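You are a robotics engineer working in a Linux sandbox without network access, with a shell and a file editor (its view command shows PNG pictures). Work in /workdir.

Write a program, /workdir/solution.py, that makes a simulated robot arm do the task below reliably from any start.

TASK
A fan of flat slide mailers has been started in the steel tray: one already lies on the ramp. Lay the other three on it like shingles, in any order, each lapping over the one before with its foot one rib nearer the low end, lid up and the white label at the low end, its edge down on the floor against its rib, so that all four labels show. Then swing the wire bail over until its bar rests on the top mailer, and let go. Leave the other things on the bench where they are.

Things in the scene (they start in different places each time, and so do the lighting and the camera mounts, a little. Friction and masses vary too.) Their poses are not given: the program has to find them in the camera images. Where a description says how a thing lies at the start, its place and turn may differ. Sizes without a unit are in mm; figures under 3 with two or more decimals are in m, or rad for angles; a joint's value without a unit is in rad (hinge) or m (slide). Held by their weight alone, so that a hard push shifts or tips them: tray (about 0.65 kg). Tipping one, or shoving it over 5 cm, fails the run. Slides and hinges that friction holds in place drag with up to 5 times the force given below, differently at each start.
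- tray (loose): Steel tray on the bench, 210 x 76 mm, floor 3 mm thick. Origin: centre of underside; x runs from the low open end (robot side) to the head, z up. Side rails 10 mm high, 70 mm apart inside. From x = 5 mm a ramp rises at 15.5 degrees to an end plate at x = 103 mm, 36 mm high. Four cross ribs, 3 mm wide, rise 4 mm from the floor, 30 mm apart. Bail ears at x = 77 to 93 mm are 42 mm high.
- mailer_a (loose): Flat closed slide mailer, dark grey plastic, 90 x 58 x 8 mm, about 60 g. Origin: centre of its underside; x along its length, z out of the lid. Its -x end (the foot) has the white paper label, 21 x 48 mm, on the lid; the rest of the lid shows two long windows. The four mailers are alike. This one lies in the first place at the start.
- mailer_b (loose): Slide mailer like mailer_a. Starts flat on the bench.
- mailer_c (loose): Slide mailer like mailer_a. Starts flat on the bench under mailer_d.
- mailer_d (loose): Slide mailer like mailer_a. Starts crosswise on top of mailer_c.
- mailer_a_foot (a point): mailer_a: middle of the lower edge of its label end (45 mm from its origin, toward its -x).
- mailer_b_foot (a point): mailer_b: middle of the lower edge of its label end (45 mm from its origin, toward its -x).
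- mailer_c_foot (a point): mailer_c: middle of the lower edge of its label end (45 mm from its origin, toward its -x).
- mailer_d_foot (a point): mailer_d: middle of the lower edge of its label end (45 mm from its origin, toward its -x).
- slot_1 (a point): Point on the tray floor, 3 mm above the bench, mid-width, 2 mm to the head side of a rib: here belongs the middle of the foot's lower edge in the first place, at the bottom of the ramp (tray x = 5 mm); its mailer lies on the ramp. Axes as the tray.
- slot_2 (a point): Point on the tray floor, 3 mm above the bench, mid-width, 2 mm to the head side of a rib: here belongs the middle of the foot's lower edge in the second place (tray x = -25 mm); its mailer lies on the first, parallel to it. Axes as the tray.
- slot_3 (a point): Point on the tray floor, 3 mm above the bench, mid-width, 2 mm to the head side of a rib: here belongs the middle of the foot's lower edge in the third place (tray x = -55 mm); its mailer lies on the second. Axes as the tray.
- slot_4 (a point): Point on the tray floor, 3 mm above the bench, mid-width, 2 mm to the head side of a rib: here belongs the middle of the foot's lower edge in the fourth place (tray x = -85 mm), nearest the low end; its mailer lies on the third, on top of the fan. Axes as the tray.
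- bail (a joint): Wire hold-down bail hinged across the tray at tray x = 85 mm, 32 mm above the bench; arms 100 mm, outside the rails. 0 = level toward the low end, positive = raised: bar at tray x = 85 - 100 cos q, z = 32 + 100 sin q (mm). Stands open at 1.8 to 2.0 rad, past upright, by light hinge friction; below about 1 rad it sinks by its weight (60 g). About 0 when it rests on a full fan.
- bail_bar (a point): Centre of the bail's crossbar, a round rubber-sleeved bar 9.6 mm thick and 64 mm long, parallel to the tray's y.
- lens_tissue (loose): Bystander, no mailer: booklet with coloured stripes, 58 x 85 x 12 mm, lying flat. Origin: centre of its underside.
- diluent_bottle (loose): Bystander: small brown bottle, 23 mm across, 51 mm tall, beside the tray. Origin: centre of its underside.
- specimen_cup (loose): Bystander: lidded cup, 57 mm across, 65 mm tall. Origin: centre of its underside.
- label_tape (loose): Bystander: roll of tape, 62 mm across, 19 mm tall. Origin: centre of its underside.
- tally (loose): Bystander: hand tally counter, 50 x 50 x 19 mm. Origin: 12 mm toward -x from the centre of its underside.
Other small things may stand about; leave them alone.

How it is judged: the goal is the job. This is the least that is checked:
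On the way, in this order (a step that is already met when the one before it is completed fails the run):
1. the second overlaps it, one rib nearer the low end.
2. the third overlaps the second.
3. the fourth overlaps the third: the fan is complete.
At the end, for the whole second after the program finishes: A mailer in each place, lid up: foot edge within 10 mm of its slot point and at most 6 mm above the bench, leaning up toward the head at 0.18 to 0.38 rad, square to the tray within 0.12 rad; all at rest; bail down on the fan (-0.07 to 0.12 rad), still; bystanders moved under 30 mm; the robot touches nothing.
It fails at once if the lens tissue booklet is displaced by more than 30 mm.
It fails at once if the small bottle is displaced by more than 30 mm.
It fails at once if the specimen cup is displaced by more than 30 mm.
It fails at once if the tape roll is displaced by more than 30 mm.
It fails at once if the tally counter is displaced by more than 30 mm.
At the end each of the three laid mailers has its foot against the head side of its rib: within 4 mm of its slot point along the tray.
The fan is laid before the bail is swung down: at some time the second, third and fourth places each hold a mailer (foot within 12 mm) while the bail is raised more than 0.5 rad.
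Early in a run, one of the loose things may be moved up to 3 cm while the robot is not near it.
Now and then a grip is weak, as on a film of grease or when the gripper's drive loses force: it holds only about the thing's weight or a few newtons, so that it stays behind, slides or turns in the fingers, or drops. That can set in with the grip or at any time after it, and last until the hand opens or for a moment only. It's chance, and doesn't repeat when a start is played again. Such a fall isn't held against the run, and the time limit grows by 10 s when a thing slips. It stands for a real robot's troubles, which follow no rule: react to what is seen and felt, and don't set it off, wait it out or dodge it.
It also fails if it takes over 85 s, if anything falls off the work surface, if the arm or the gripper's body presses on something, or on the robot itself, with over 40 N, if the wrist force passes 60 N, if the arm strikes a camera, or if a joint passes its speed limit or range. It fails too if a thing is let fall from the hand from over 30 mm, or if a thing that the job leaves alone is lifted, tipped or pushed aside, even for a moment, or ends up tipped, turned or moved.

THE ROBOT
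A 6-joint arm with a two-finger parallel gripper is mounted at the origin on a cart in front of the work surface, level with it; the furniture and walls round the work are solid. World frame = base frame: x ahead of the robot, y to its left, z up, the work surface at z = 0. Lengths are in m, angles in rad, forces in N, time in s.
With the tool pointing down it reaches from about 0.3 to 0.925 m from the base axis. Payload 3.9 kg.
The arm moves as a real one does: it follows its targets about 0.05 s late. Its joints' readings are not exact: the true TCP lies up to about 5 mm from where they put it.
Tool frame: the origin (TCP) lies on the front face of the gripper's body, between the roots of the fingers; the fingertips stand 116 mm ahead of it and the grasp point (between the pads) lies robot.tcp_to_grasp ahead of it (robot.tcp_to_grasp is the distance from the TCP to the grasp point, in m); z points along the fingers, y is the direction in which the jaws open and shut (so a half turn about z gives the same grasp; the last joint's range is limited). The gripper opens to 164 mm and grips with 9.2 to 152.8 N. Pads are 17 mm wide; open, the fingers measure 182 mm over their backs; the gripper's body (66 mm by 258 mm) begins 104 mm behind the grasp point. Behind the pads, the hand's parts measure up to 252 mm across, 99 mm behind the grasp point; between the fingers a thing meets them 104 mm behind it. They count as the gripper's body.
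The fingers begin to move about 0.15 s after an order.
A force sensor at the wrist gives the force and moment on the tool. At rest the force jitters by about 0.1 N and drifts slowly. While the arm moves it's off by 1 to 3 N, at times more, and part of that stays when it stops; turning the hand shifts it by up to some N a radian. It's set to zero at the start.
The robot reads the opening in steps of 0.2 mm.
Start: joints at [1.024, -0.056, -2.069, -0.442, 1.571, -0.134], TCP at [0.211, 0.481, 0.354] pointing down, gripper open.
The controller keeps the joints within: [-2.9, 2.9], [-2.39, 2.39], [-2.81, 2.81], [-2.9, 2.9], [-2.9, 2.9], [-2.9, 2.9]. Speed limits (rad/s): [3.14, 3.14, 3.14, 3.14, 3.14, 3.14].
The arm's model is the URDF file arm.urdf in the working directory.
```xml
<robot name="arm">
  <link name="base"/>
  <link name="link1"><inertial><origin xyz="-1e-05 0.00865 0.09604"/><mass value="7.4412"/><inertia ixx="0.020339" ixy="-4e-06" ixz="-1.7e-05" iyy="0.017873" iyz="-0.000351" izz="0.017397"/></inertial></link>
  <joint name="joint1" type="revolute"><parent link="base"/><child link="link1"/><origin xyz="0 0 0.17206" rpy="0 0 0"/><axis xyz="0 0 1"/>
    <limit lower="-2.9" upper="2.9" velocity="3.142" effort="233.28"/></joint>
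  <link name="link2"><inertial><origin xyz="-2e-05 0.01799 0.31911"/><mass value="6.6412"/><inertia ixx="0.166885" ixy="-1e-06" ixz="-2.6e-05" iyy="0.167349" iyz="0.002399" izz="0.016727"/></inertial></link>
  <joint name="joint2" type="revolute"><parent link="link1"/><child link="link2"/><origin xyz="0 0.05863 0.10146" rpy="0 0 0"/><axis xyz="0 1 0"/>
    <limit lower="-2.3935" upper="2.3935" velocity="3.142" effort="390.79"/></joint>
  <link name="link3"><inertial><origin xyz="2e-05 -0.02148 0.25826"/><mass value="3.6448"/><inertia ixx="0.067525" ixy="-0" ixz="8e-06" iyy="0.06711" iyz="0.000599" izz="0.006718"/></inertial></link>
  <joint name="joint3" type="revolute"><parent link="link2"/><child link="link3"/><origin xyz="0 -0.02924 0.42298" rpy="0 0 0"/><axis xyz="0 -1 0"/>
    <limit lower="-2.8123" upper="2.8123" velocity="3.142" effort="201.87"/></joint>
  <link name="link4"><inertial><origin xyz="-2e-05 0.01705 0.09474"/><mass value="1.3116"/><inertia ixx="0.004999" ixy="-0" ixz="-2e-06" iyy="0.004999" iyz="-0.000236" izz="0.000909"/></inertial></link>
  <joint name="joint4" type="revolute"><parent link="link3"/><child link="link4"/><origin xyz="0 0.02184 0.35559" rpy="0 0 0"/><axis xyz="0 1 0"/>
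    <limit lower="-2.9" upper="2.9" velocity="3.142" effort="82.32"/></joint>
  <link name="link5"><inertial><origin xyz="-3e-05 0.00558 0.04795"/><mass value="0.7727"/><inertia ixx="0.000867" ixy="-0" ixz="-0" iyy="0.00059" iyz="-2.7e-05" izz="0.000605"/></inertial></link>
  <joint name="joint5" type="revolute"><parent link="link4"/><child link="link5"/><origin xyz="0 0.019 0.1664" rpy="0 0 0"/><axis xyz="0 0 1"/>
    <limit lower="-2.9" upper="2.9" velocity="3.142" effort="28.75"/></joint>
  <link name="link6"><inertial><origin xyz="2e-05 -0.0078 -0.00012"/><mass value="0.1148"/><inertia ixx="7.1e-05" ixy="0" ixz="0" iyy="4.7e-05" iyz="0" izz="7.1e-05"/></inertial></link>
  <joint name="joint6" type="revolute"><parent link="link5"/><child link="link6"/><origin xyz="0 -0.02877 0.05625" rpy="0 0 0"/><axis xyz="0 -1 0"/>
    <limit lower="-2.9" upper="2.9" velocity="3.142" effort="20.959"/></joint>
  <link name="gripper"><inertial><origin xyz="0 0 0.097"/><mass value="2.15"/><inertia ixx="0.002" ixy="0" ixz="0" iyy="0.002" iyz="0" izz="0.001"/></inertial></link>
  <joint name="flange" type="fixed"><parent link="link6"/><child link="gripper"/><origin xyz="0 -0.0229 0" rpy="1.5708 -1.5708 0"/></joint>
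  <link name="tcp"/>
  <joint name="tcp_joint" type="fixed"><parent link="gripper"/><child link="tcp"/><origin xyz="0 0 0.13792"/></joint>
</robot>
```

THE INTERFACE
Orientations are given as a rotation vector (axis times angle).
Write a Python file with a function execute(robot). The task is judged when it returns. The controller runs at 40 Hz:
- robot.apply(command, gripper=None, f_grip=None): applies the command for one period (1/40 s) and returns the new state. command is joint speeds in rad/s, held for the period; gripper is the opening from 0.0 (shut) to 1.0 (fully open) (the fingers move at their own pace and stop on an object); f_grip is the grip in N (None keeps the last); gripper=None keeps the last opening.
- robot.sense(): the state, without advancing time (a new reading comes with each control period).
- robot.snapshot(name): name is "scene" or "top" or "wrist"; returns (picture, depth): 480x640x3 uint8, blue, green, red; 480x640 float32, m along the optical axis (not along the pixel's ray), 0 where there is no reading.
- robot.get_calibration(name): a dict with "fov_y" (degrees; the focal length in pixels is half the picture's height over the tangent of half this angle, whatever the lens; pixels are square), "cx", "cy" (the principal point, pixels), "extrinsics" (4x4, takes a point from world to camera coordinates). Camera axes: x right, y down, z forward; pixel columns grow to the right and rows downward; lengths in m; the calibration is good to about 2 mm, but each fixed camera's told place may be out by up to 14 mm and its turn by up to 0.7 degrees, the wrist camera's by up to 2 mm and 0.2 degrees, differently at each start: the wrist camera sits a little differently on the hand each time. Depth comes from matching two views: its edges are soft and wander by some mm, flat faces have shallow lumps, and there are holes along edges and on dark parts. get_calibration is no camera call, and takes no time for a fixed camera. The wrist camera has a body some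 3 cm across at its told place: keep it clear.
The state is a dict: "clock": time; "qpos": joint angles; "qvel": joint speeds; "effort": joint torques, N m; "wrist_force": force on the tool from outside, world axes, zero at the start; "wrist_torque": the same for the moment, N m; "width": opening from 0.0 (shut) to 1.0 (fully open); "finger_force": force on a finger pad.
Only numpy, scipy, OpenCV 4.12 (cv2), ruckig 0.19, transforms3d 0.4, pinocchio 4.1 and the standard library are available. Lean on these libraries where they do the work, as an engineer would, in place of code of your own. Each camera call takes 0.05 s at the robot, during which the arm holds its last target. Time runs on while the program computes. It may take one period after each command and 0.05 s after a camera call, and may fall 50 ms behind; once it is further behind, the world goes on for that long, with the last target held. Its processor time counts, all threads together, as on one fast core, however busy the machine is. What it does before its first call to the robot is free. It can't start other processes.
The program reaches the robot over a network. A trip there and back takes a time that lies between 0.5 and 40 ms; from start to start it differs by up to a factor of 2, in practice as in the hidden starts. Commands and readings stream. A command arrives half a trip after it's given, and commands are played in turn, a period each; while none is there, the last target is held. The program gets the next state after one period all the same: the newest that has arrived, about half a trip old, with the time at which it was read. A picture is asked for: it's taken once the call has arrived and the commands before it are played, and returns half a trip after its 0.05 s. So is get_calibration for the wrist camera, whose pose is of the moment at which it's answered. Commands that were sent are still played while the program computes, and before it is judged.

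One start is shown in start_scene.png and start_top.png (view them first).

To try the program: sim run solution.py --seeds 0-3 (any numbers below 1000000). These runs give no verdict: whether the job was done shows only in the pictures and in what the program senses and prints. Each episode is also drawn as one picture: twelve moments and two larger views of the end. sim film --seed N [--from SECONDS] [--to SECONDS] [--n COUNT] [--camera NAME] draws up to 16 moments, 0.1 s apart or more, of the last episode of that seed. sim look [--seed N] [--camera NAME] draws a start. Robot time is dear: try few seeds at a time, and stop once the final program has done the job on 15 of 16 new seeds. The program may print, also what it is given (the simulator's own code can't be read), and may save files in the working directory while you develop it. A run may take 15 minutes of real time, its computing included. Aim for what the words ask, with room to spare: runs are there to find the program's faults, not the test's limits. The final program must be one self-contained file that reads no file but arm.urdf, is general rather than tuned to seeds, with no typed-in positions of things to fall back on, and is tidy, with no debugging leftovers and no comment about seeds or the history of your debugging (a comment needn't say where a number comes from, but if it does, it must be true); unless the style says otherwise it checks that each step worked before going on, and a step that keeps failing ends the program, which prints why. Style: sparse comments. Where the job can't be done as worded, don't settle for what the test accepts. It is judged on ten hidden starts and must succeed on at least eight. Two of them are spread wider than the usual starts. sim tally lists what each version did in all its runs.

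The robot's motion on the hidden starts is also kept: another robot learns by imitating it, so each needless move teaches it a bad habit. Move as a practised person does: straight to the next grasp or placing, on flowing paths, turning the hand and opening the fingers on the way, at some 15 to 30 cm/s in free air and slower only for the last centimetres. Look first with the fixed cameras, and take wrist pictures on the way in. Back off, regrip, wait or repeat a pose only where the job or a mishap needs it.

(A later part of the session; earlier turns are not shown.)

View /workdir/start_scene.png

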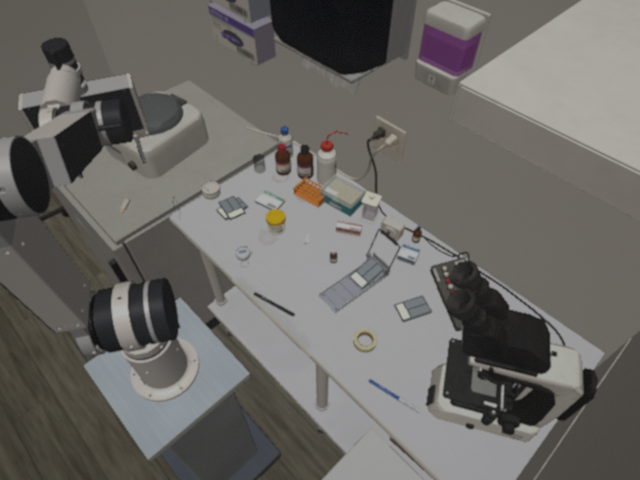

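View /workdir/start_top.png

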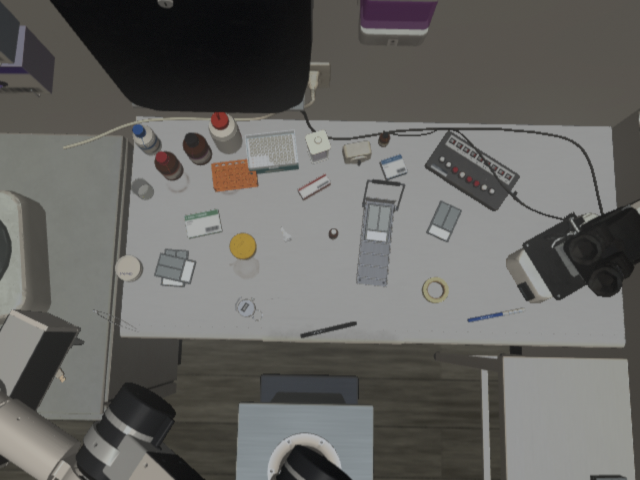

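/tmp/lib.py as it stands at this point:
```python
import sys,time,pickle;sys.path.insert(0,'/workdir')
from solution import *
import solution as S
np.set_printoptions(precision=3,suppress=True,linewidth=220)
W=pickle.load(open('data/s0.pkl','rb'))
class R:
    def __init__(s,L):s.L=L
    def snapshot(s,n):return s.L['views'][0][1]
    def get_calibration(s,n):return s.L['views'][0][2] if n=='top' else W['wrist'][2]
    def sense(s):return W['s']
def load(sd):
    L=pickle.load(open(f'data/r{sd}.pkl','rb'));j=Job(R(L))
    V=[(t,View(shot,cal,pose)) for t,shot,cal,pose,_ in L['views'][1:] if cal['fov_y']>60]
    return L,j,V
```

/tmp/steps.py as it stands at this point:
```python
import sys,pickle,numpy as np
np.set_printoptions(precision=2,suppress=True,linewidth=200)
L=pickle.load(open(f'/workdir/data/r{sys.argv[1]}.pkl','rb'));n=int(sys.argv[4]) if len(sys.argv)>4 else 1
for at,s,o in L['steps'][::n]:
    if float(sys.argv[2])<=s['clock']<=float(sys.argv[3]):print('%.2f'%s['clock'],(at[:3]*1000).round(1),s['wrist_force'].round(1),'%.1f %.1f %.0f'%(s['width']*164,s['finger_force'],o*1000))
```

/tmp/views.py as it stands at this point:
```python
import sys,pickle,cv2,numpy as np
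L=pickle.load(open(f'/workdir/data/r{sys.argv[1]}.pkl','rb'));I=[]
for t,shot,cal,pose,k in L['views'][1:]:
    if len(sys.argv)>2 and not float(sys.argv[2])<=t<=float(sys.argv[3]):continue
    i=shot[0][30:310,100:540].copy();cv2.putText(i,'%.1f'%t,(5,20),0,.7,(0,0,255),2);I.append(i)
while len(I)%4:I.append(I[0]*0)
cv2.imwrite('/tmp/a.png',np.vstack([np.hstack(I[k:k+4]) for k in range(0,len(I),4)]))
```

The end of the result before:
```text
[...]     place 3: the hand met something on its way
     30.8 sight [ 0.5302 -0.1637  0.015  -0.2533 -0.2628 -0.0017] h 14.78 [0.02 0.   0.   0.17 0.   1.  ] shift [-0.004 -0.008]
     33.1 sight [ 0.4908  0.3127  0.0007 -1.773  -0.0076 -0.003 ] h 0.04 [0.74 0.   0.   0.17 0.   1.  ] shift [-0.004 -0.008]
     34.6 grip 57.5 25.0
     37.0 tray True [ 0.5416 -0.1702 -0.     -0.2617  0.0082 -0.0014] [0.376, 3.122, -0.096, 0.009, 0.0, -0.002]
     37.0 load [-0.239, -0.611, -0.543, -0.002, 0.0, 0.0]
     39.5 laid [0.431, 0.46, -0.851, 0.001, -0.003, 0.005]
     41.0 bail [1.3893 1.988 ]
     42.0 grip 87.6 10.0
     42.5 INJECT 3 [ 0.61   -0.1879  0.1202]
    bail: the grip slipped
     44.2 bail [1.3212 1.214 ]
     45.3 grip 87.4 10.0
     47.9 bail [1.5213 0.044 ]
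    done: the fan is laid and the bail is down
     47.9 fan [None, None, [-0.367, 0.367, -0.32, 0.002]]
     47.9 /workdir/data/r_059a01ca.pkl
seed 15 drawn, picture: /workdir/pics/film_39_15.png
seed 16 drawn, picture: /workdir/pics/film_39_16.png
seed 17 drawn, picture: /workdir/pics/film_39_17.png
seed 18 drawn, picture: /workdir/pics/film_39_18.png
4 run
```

```bash
cd /workdir; sim film --seed 17 --from 4.6 --to 5.7 --n 12 --camera scene; cat > /tmp/paths.py <<'E'
from lib import *
Job.align_top=lambda s,v:None
Arm.look=lambda s,settle=0:None
out=[]
for sd in map(int,sys.argv[1:]):
    L,j,V=load(sd);j.top.pose[:3,3]+=misalignment(j.top,V[1][1]);r=.0014
    g=grid(np.arange(.5,-.5,-r),np.arange(.78,.25,-r));g=g[...,[1,0,2]]
    im=cv2.cvtColor(j.top.shade(g).astype('u1'),cv2.COLOR_GRAY2BGR)
    px=lambda p:(int((.5-p[1])/r),int((.78-p[0])/r))
    for p in off_bench(j.top):cv2.circle(im,px(p),1,(255,0,255),-1)
    for at,s,o in L['steps']:
        c=cv2.applyColorMap(np.uint8([[np.clip(at[2]/.16*255,0,255)]]),cv2.COLORMAP_JET)[0,0].tolist();cv2.circle(im,px(at),2 if o==0 else 1,c,-1)
    P=np.array([a[:3] for a,_,_ in L['steps']]);T=np.array([s['clock'] for _,s,_ in L['steps']]);v=np.linalg.norm(np.diff(P,axis=0),axis=1)*40
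    pl=np.full((110,im.shape[1],3),255,'u1');k=im.shape[1]/max(T[-1],30)
    cv2.line(pl,(0,15),(2000,15),(200,200,200));cv2.polylines(pl,[np.c_[T[1:]*k,105-v*300].astype('i4')],0,(0,0,0));cv2.putText(im,str(sd),(5,20),0,.7,(0,0,255),2)
    out.append(np.vstack([im,pl]))
if len(out)%2:out.append(out[0]*0)
cv2.imwrite('/tmp/a.png',np.vstack([np.hstack(out[k:k+2]) for k in range(0,len(out),2)]))
E
python3 /tmp/paths.py 15 16 17 18 14 10
```

View /tmp/a.png

```text
picture: /workdir/pics/part_0_17.png
```

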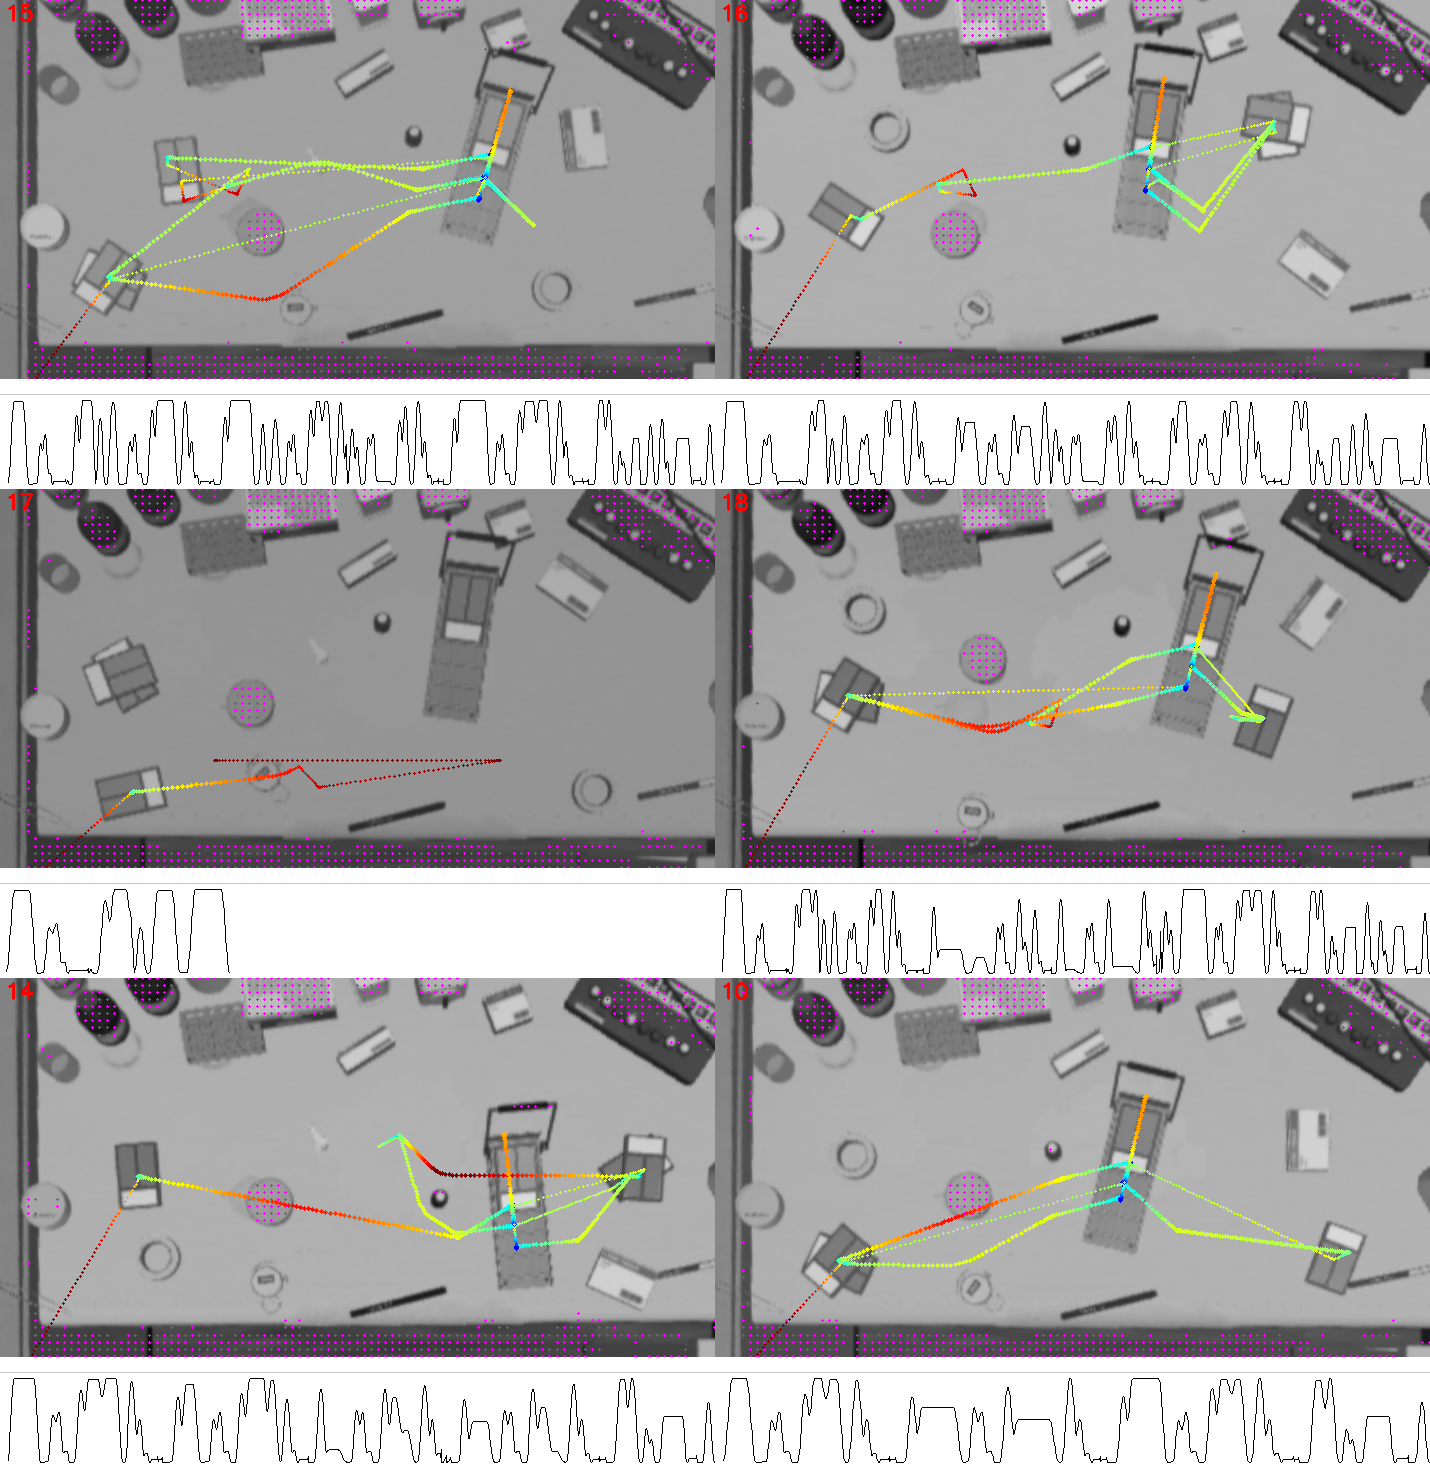

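View /workdir/pics/part_0_17.png

```bash
cd /workdir; python3 /tmp/views.py 17; python3 /tmp/steps.py 18 29.0 30.1
```

View /tmp/a.png

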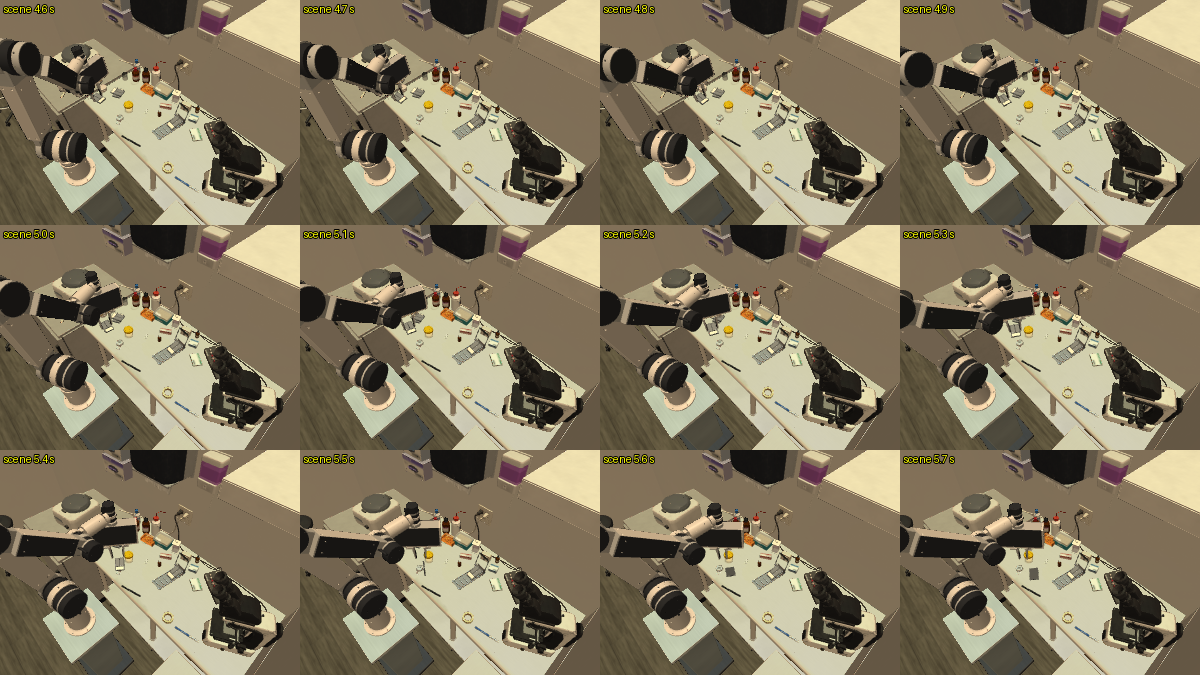

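```text
29.02 [ 531.1 -168.3   57.8] [ 2.4  2.5 -1. ] 57.5 25.0 0
29.04 [ 531.6 -167.8   55.6] [ 1.6  2.1 -0.5] 57.5 25.0 0
29.07 [ 531.9 -167.5   53. ] [1.4 1.7 1.2] 57.5 25.0 0
29.09 [ 532.  -167.4   50. ] [-0.3  1.3 -0.1] 57.5 25.0 0
29.12 [ 532.  -167.4   46.7] [ 0.9 -0.1  0.4] 57.5 25.0 0
29.14 [ 532.  -167.4   43.3] [2.1 0.3 1. ] 57.5 25.0 0
29.17 [ 532.  -167.4   39.8] [ 0.9 -1.4  0.5] 57.5 25.0 0
29.19 [ 532.  -167.4   36.3] [-0.4 -0.9 -0.7] 57.5 25.0 0
29.22 [ 532.  -167.4   33. ] [-0.6 -1.4 -1.3] 57.5 25.0 0
29.24 [ 532.  -167.4   30.1] [ 0.8 -0.4 -0.6] 57.5 25.0 0
29.27 [ 532.  -167.4   27.6] [-0.3  0.3 -1.1] 57.5 25.0 0
29.29 [ 532.  -167.4   25.7] [-0.9 -0.5 -0.1] 57.5 25.0 0
29.32 [ 532.  -167.4   24.4] [ 0.3 -0.6 -0.9] 57.5 25.0 0
29.34 [ 532.  -167.4   23.6] [ 0.9  0.1 -1.8] 57.5 25.0 0
29.37 [ 532.  -167.4   23. ] [ 0.8 -0.3 -1.6] 58.0 0.0 0
29.39 [ 532.  -167.4   22.5] [ 0.8 -0.5 -1.3] 59.7 0.0 0
29.42 [ 532.  -167.4   21.8] [ 0.7 -0.4 -0.7] 60.7 0.0 0
29.44 [ 532.  -167.4   21.1] [ 0.8  0.2 -0.7] 61.5 0.0 0
29.47 [ 532.  -167.4   20.4] [ 0.7 -0.  -0.4] 61.2 0.0 0
29.49 [ 532.  -167.4   19.6] [ 0.7  0.4 -0.3] 59.7 0.0 0
29.52 [ 532.  -167.4   18.9] [ 0.6  0.5 -0.2] 57.2 0.0 0
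29.54 [ 532.  -167.4   18.2] [-5.1  2.8 13.3] 54.5 22.3 0
29.57 [ 532.  -167.4   19.6] [-2.9  3.  17.7] 53.5 24.5 0
29.59 [ 532.  -167.4   19.6] [-2.8  1.9 16.7] 52.5 21.0 0
29.62 [ 532.  -167.4   19.6] [-2.8 -1.7 13.2] 49.3 6.5 0
29.64 [ 532.  -167.4   19.6] [-4.5 -1.4 20.4] 43.6 10.3 0
29.67 [ 532.  -167.4   19.6] [-4.1  0.4 24.4] 38.6 12.3 0
29.69 [ 532.  -167.4   19.6] [-3.3  3.9 24.8] 34.1 12.5 0
29.72 [ 532.  -167.4   19.7] [-4.5  2.2 25.1] 30.1 12.8 74
29.74 [ 532.  -167.4   19.8] [-4.8  1.2 23.8] 26.1 12.2 74
29.77 [ 532.  -167.4   20.2] [-4.8 -0.  20.2] 22.2 10.4 74
29.79 [ 532.  -167.4   21.1] [-2.1  0.  15.3] 18.4 7.7 74
29.82 [ 532.  -167.4   22.5] [ 0.1 -0.3  7.8] 14.7 3.9 74
29.84 [ 532.  -167.4   24.5] [ 0.2 -0.5  0.3] 10.7 0.5 74
29.87 [ 532.  -167.4   21.1] [-1.3 -0.1 -2.8] 10.0 0.0 74
29.89 [ 532.  -167.4   21.1] [1.5 0.4 8.2] 11.9 0.0 74
29.92 [ 532.  -167.4   21.3] [ 0.3  0.7 -1.7] 14.4 0.0 74
29.94 [ 532.  -167.4   21.7] [-1.6  0.7  4. ] 17.7 3.4 74
29.97 [ 532.  -167.4   22.5] [-1.3  0.4  5. ] 20.9 2.6 74
29.99 [ 532.  -167.4   23.9] [ 0.8 -0.2  0.4] 24.4 0.7 74
30.02 [ 532.  -167.4   25.9] [ 1.5 -0.3 -1.8] 28.1 0.0 74
30.04 [ 532.  -167.4   28.6] [ 1.1 -0.8 -3. ] 31.6 0.0 74
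30.07 [ 532.  -167.4   32.1] [ 0.2 -0.4 -2.4] 35.3 0.0 74
30.09 [ 532.  -167.4   36.1] [-0.3 -0.4 -3.7] 39.1 0.0 74
```

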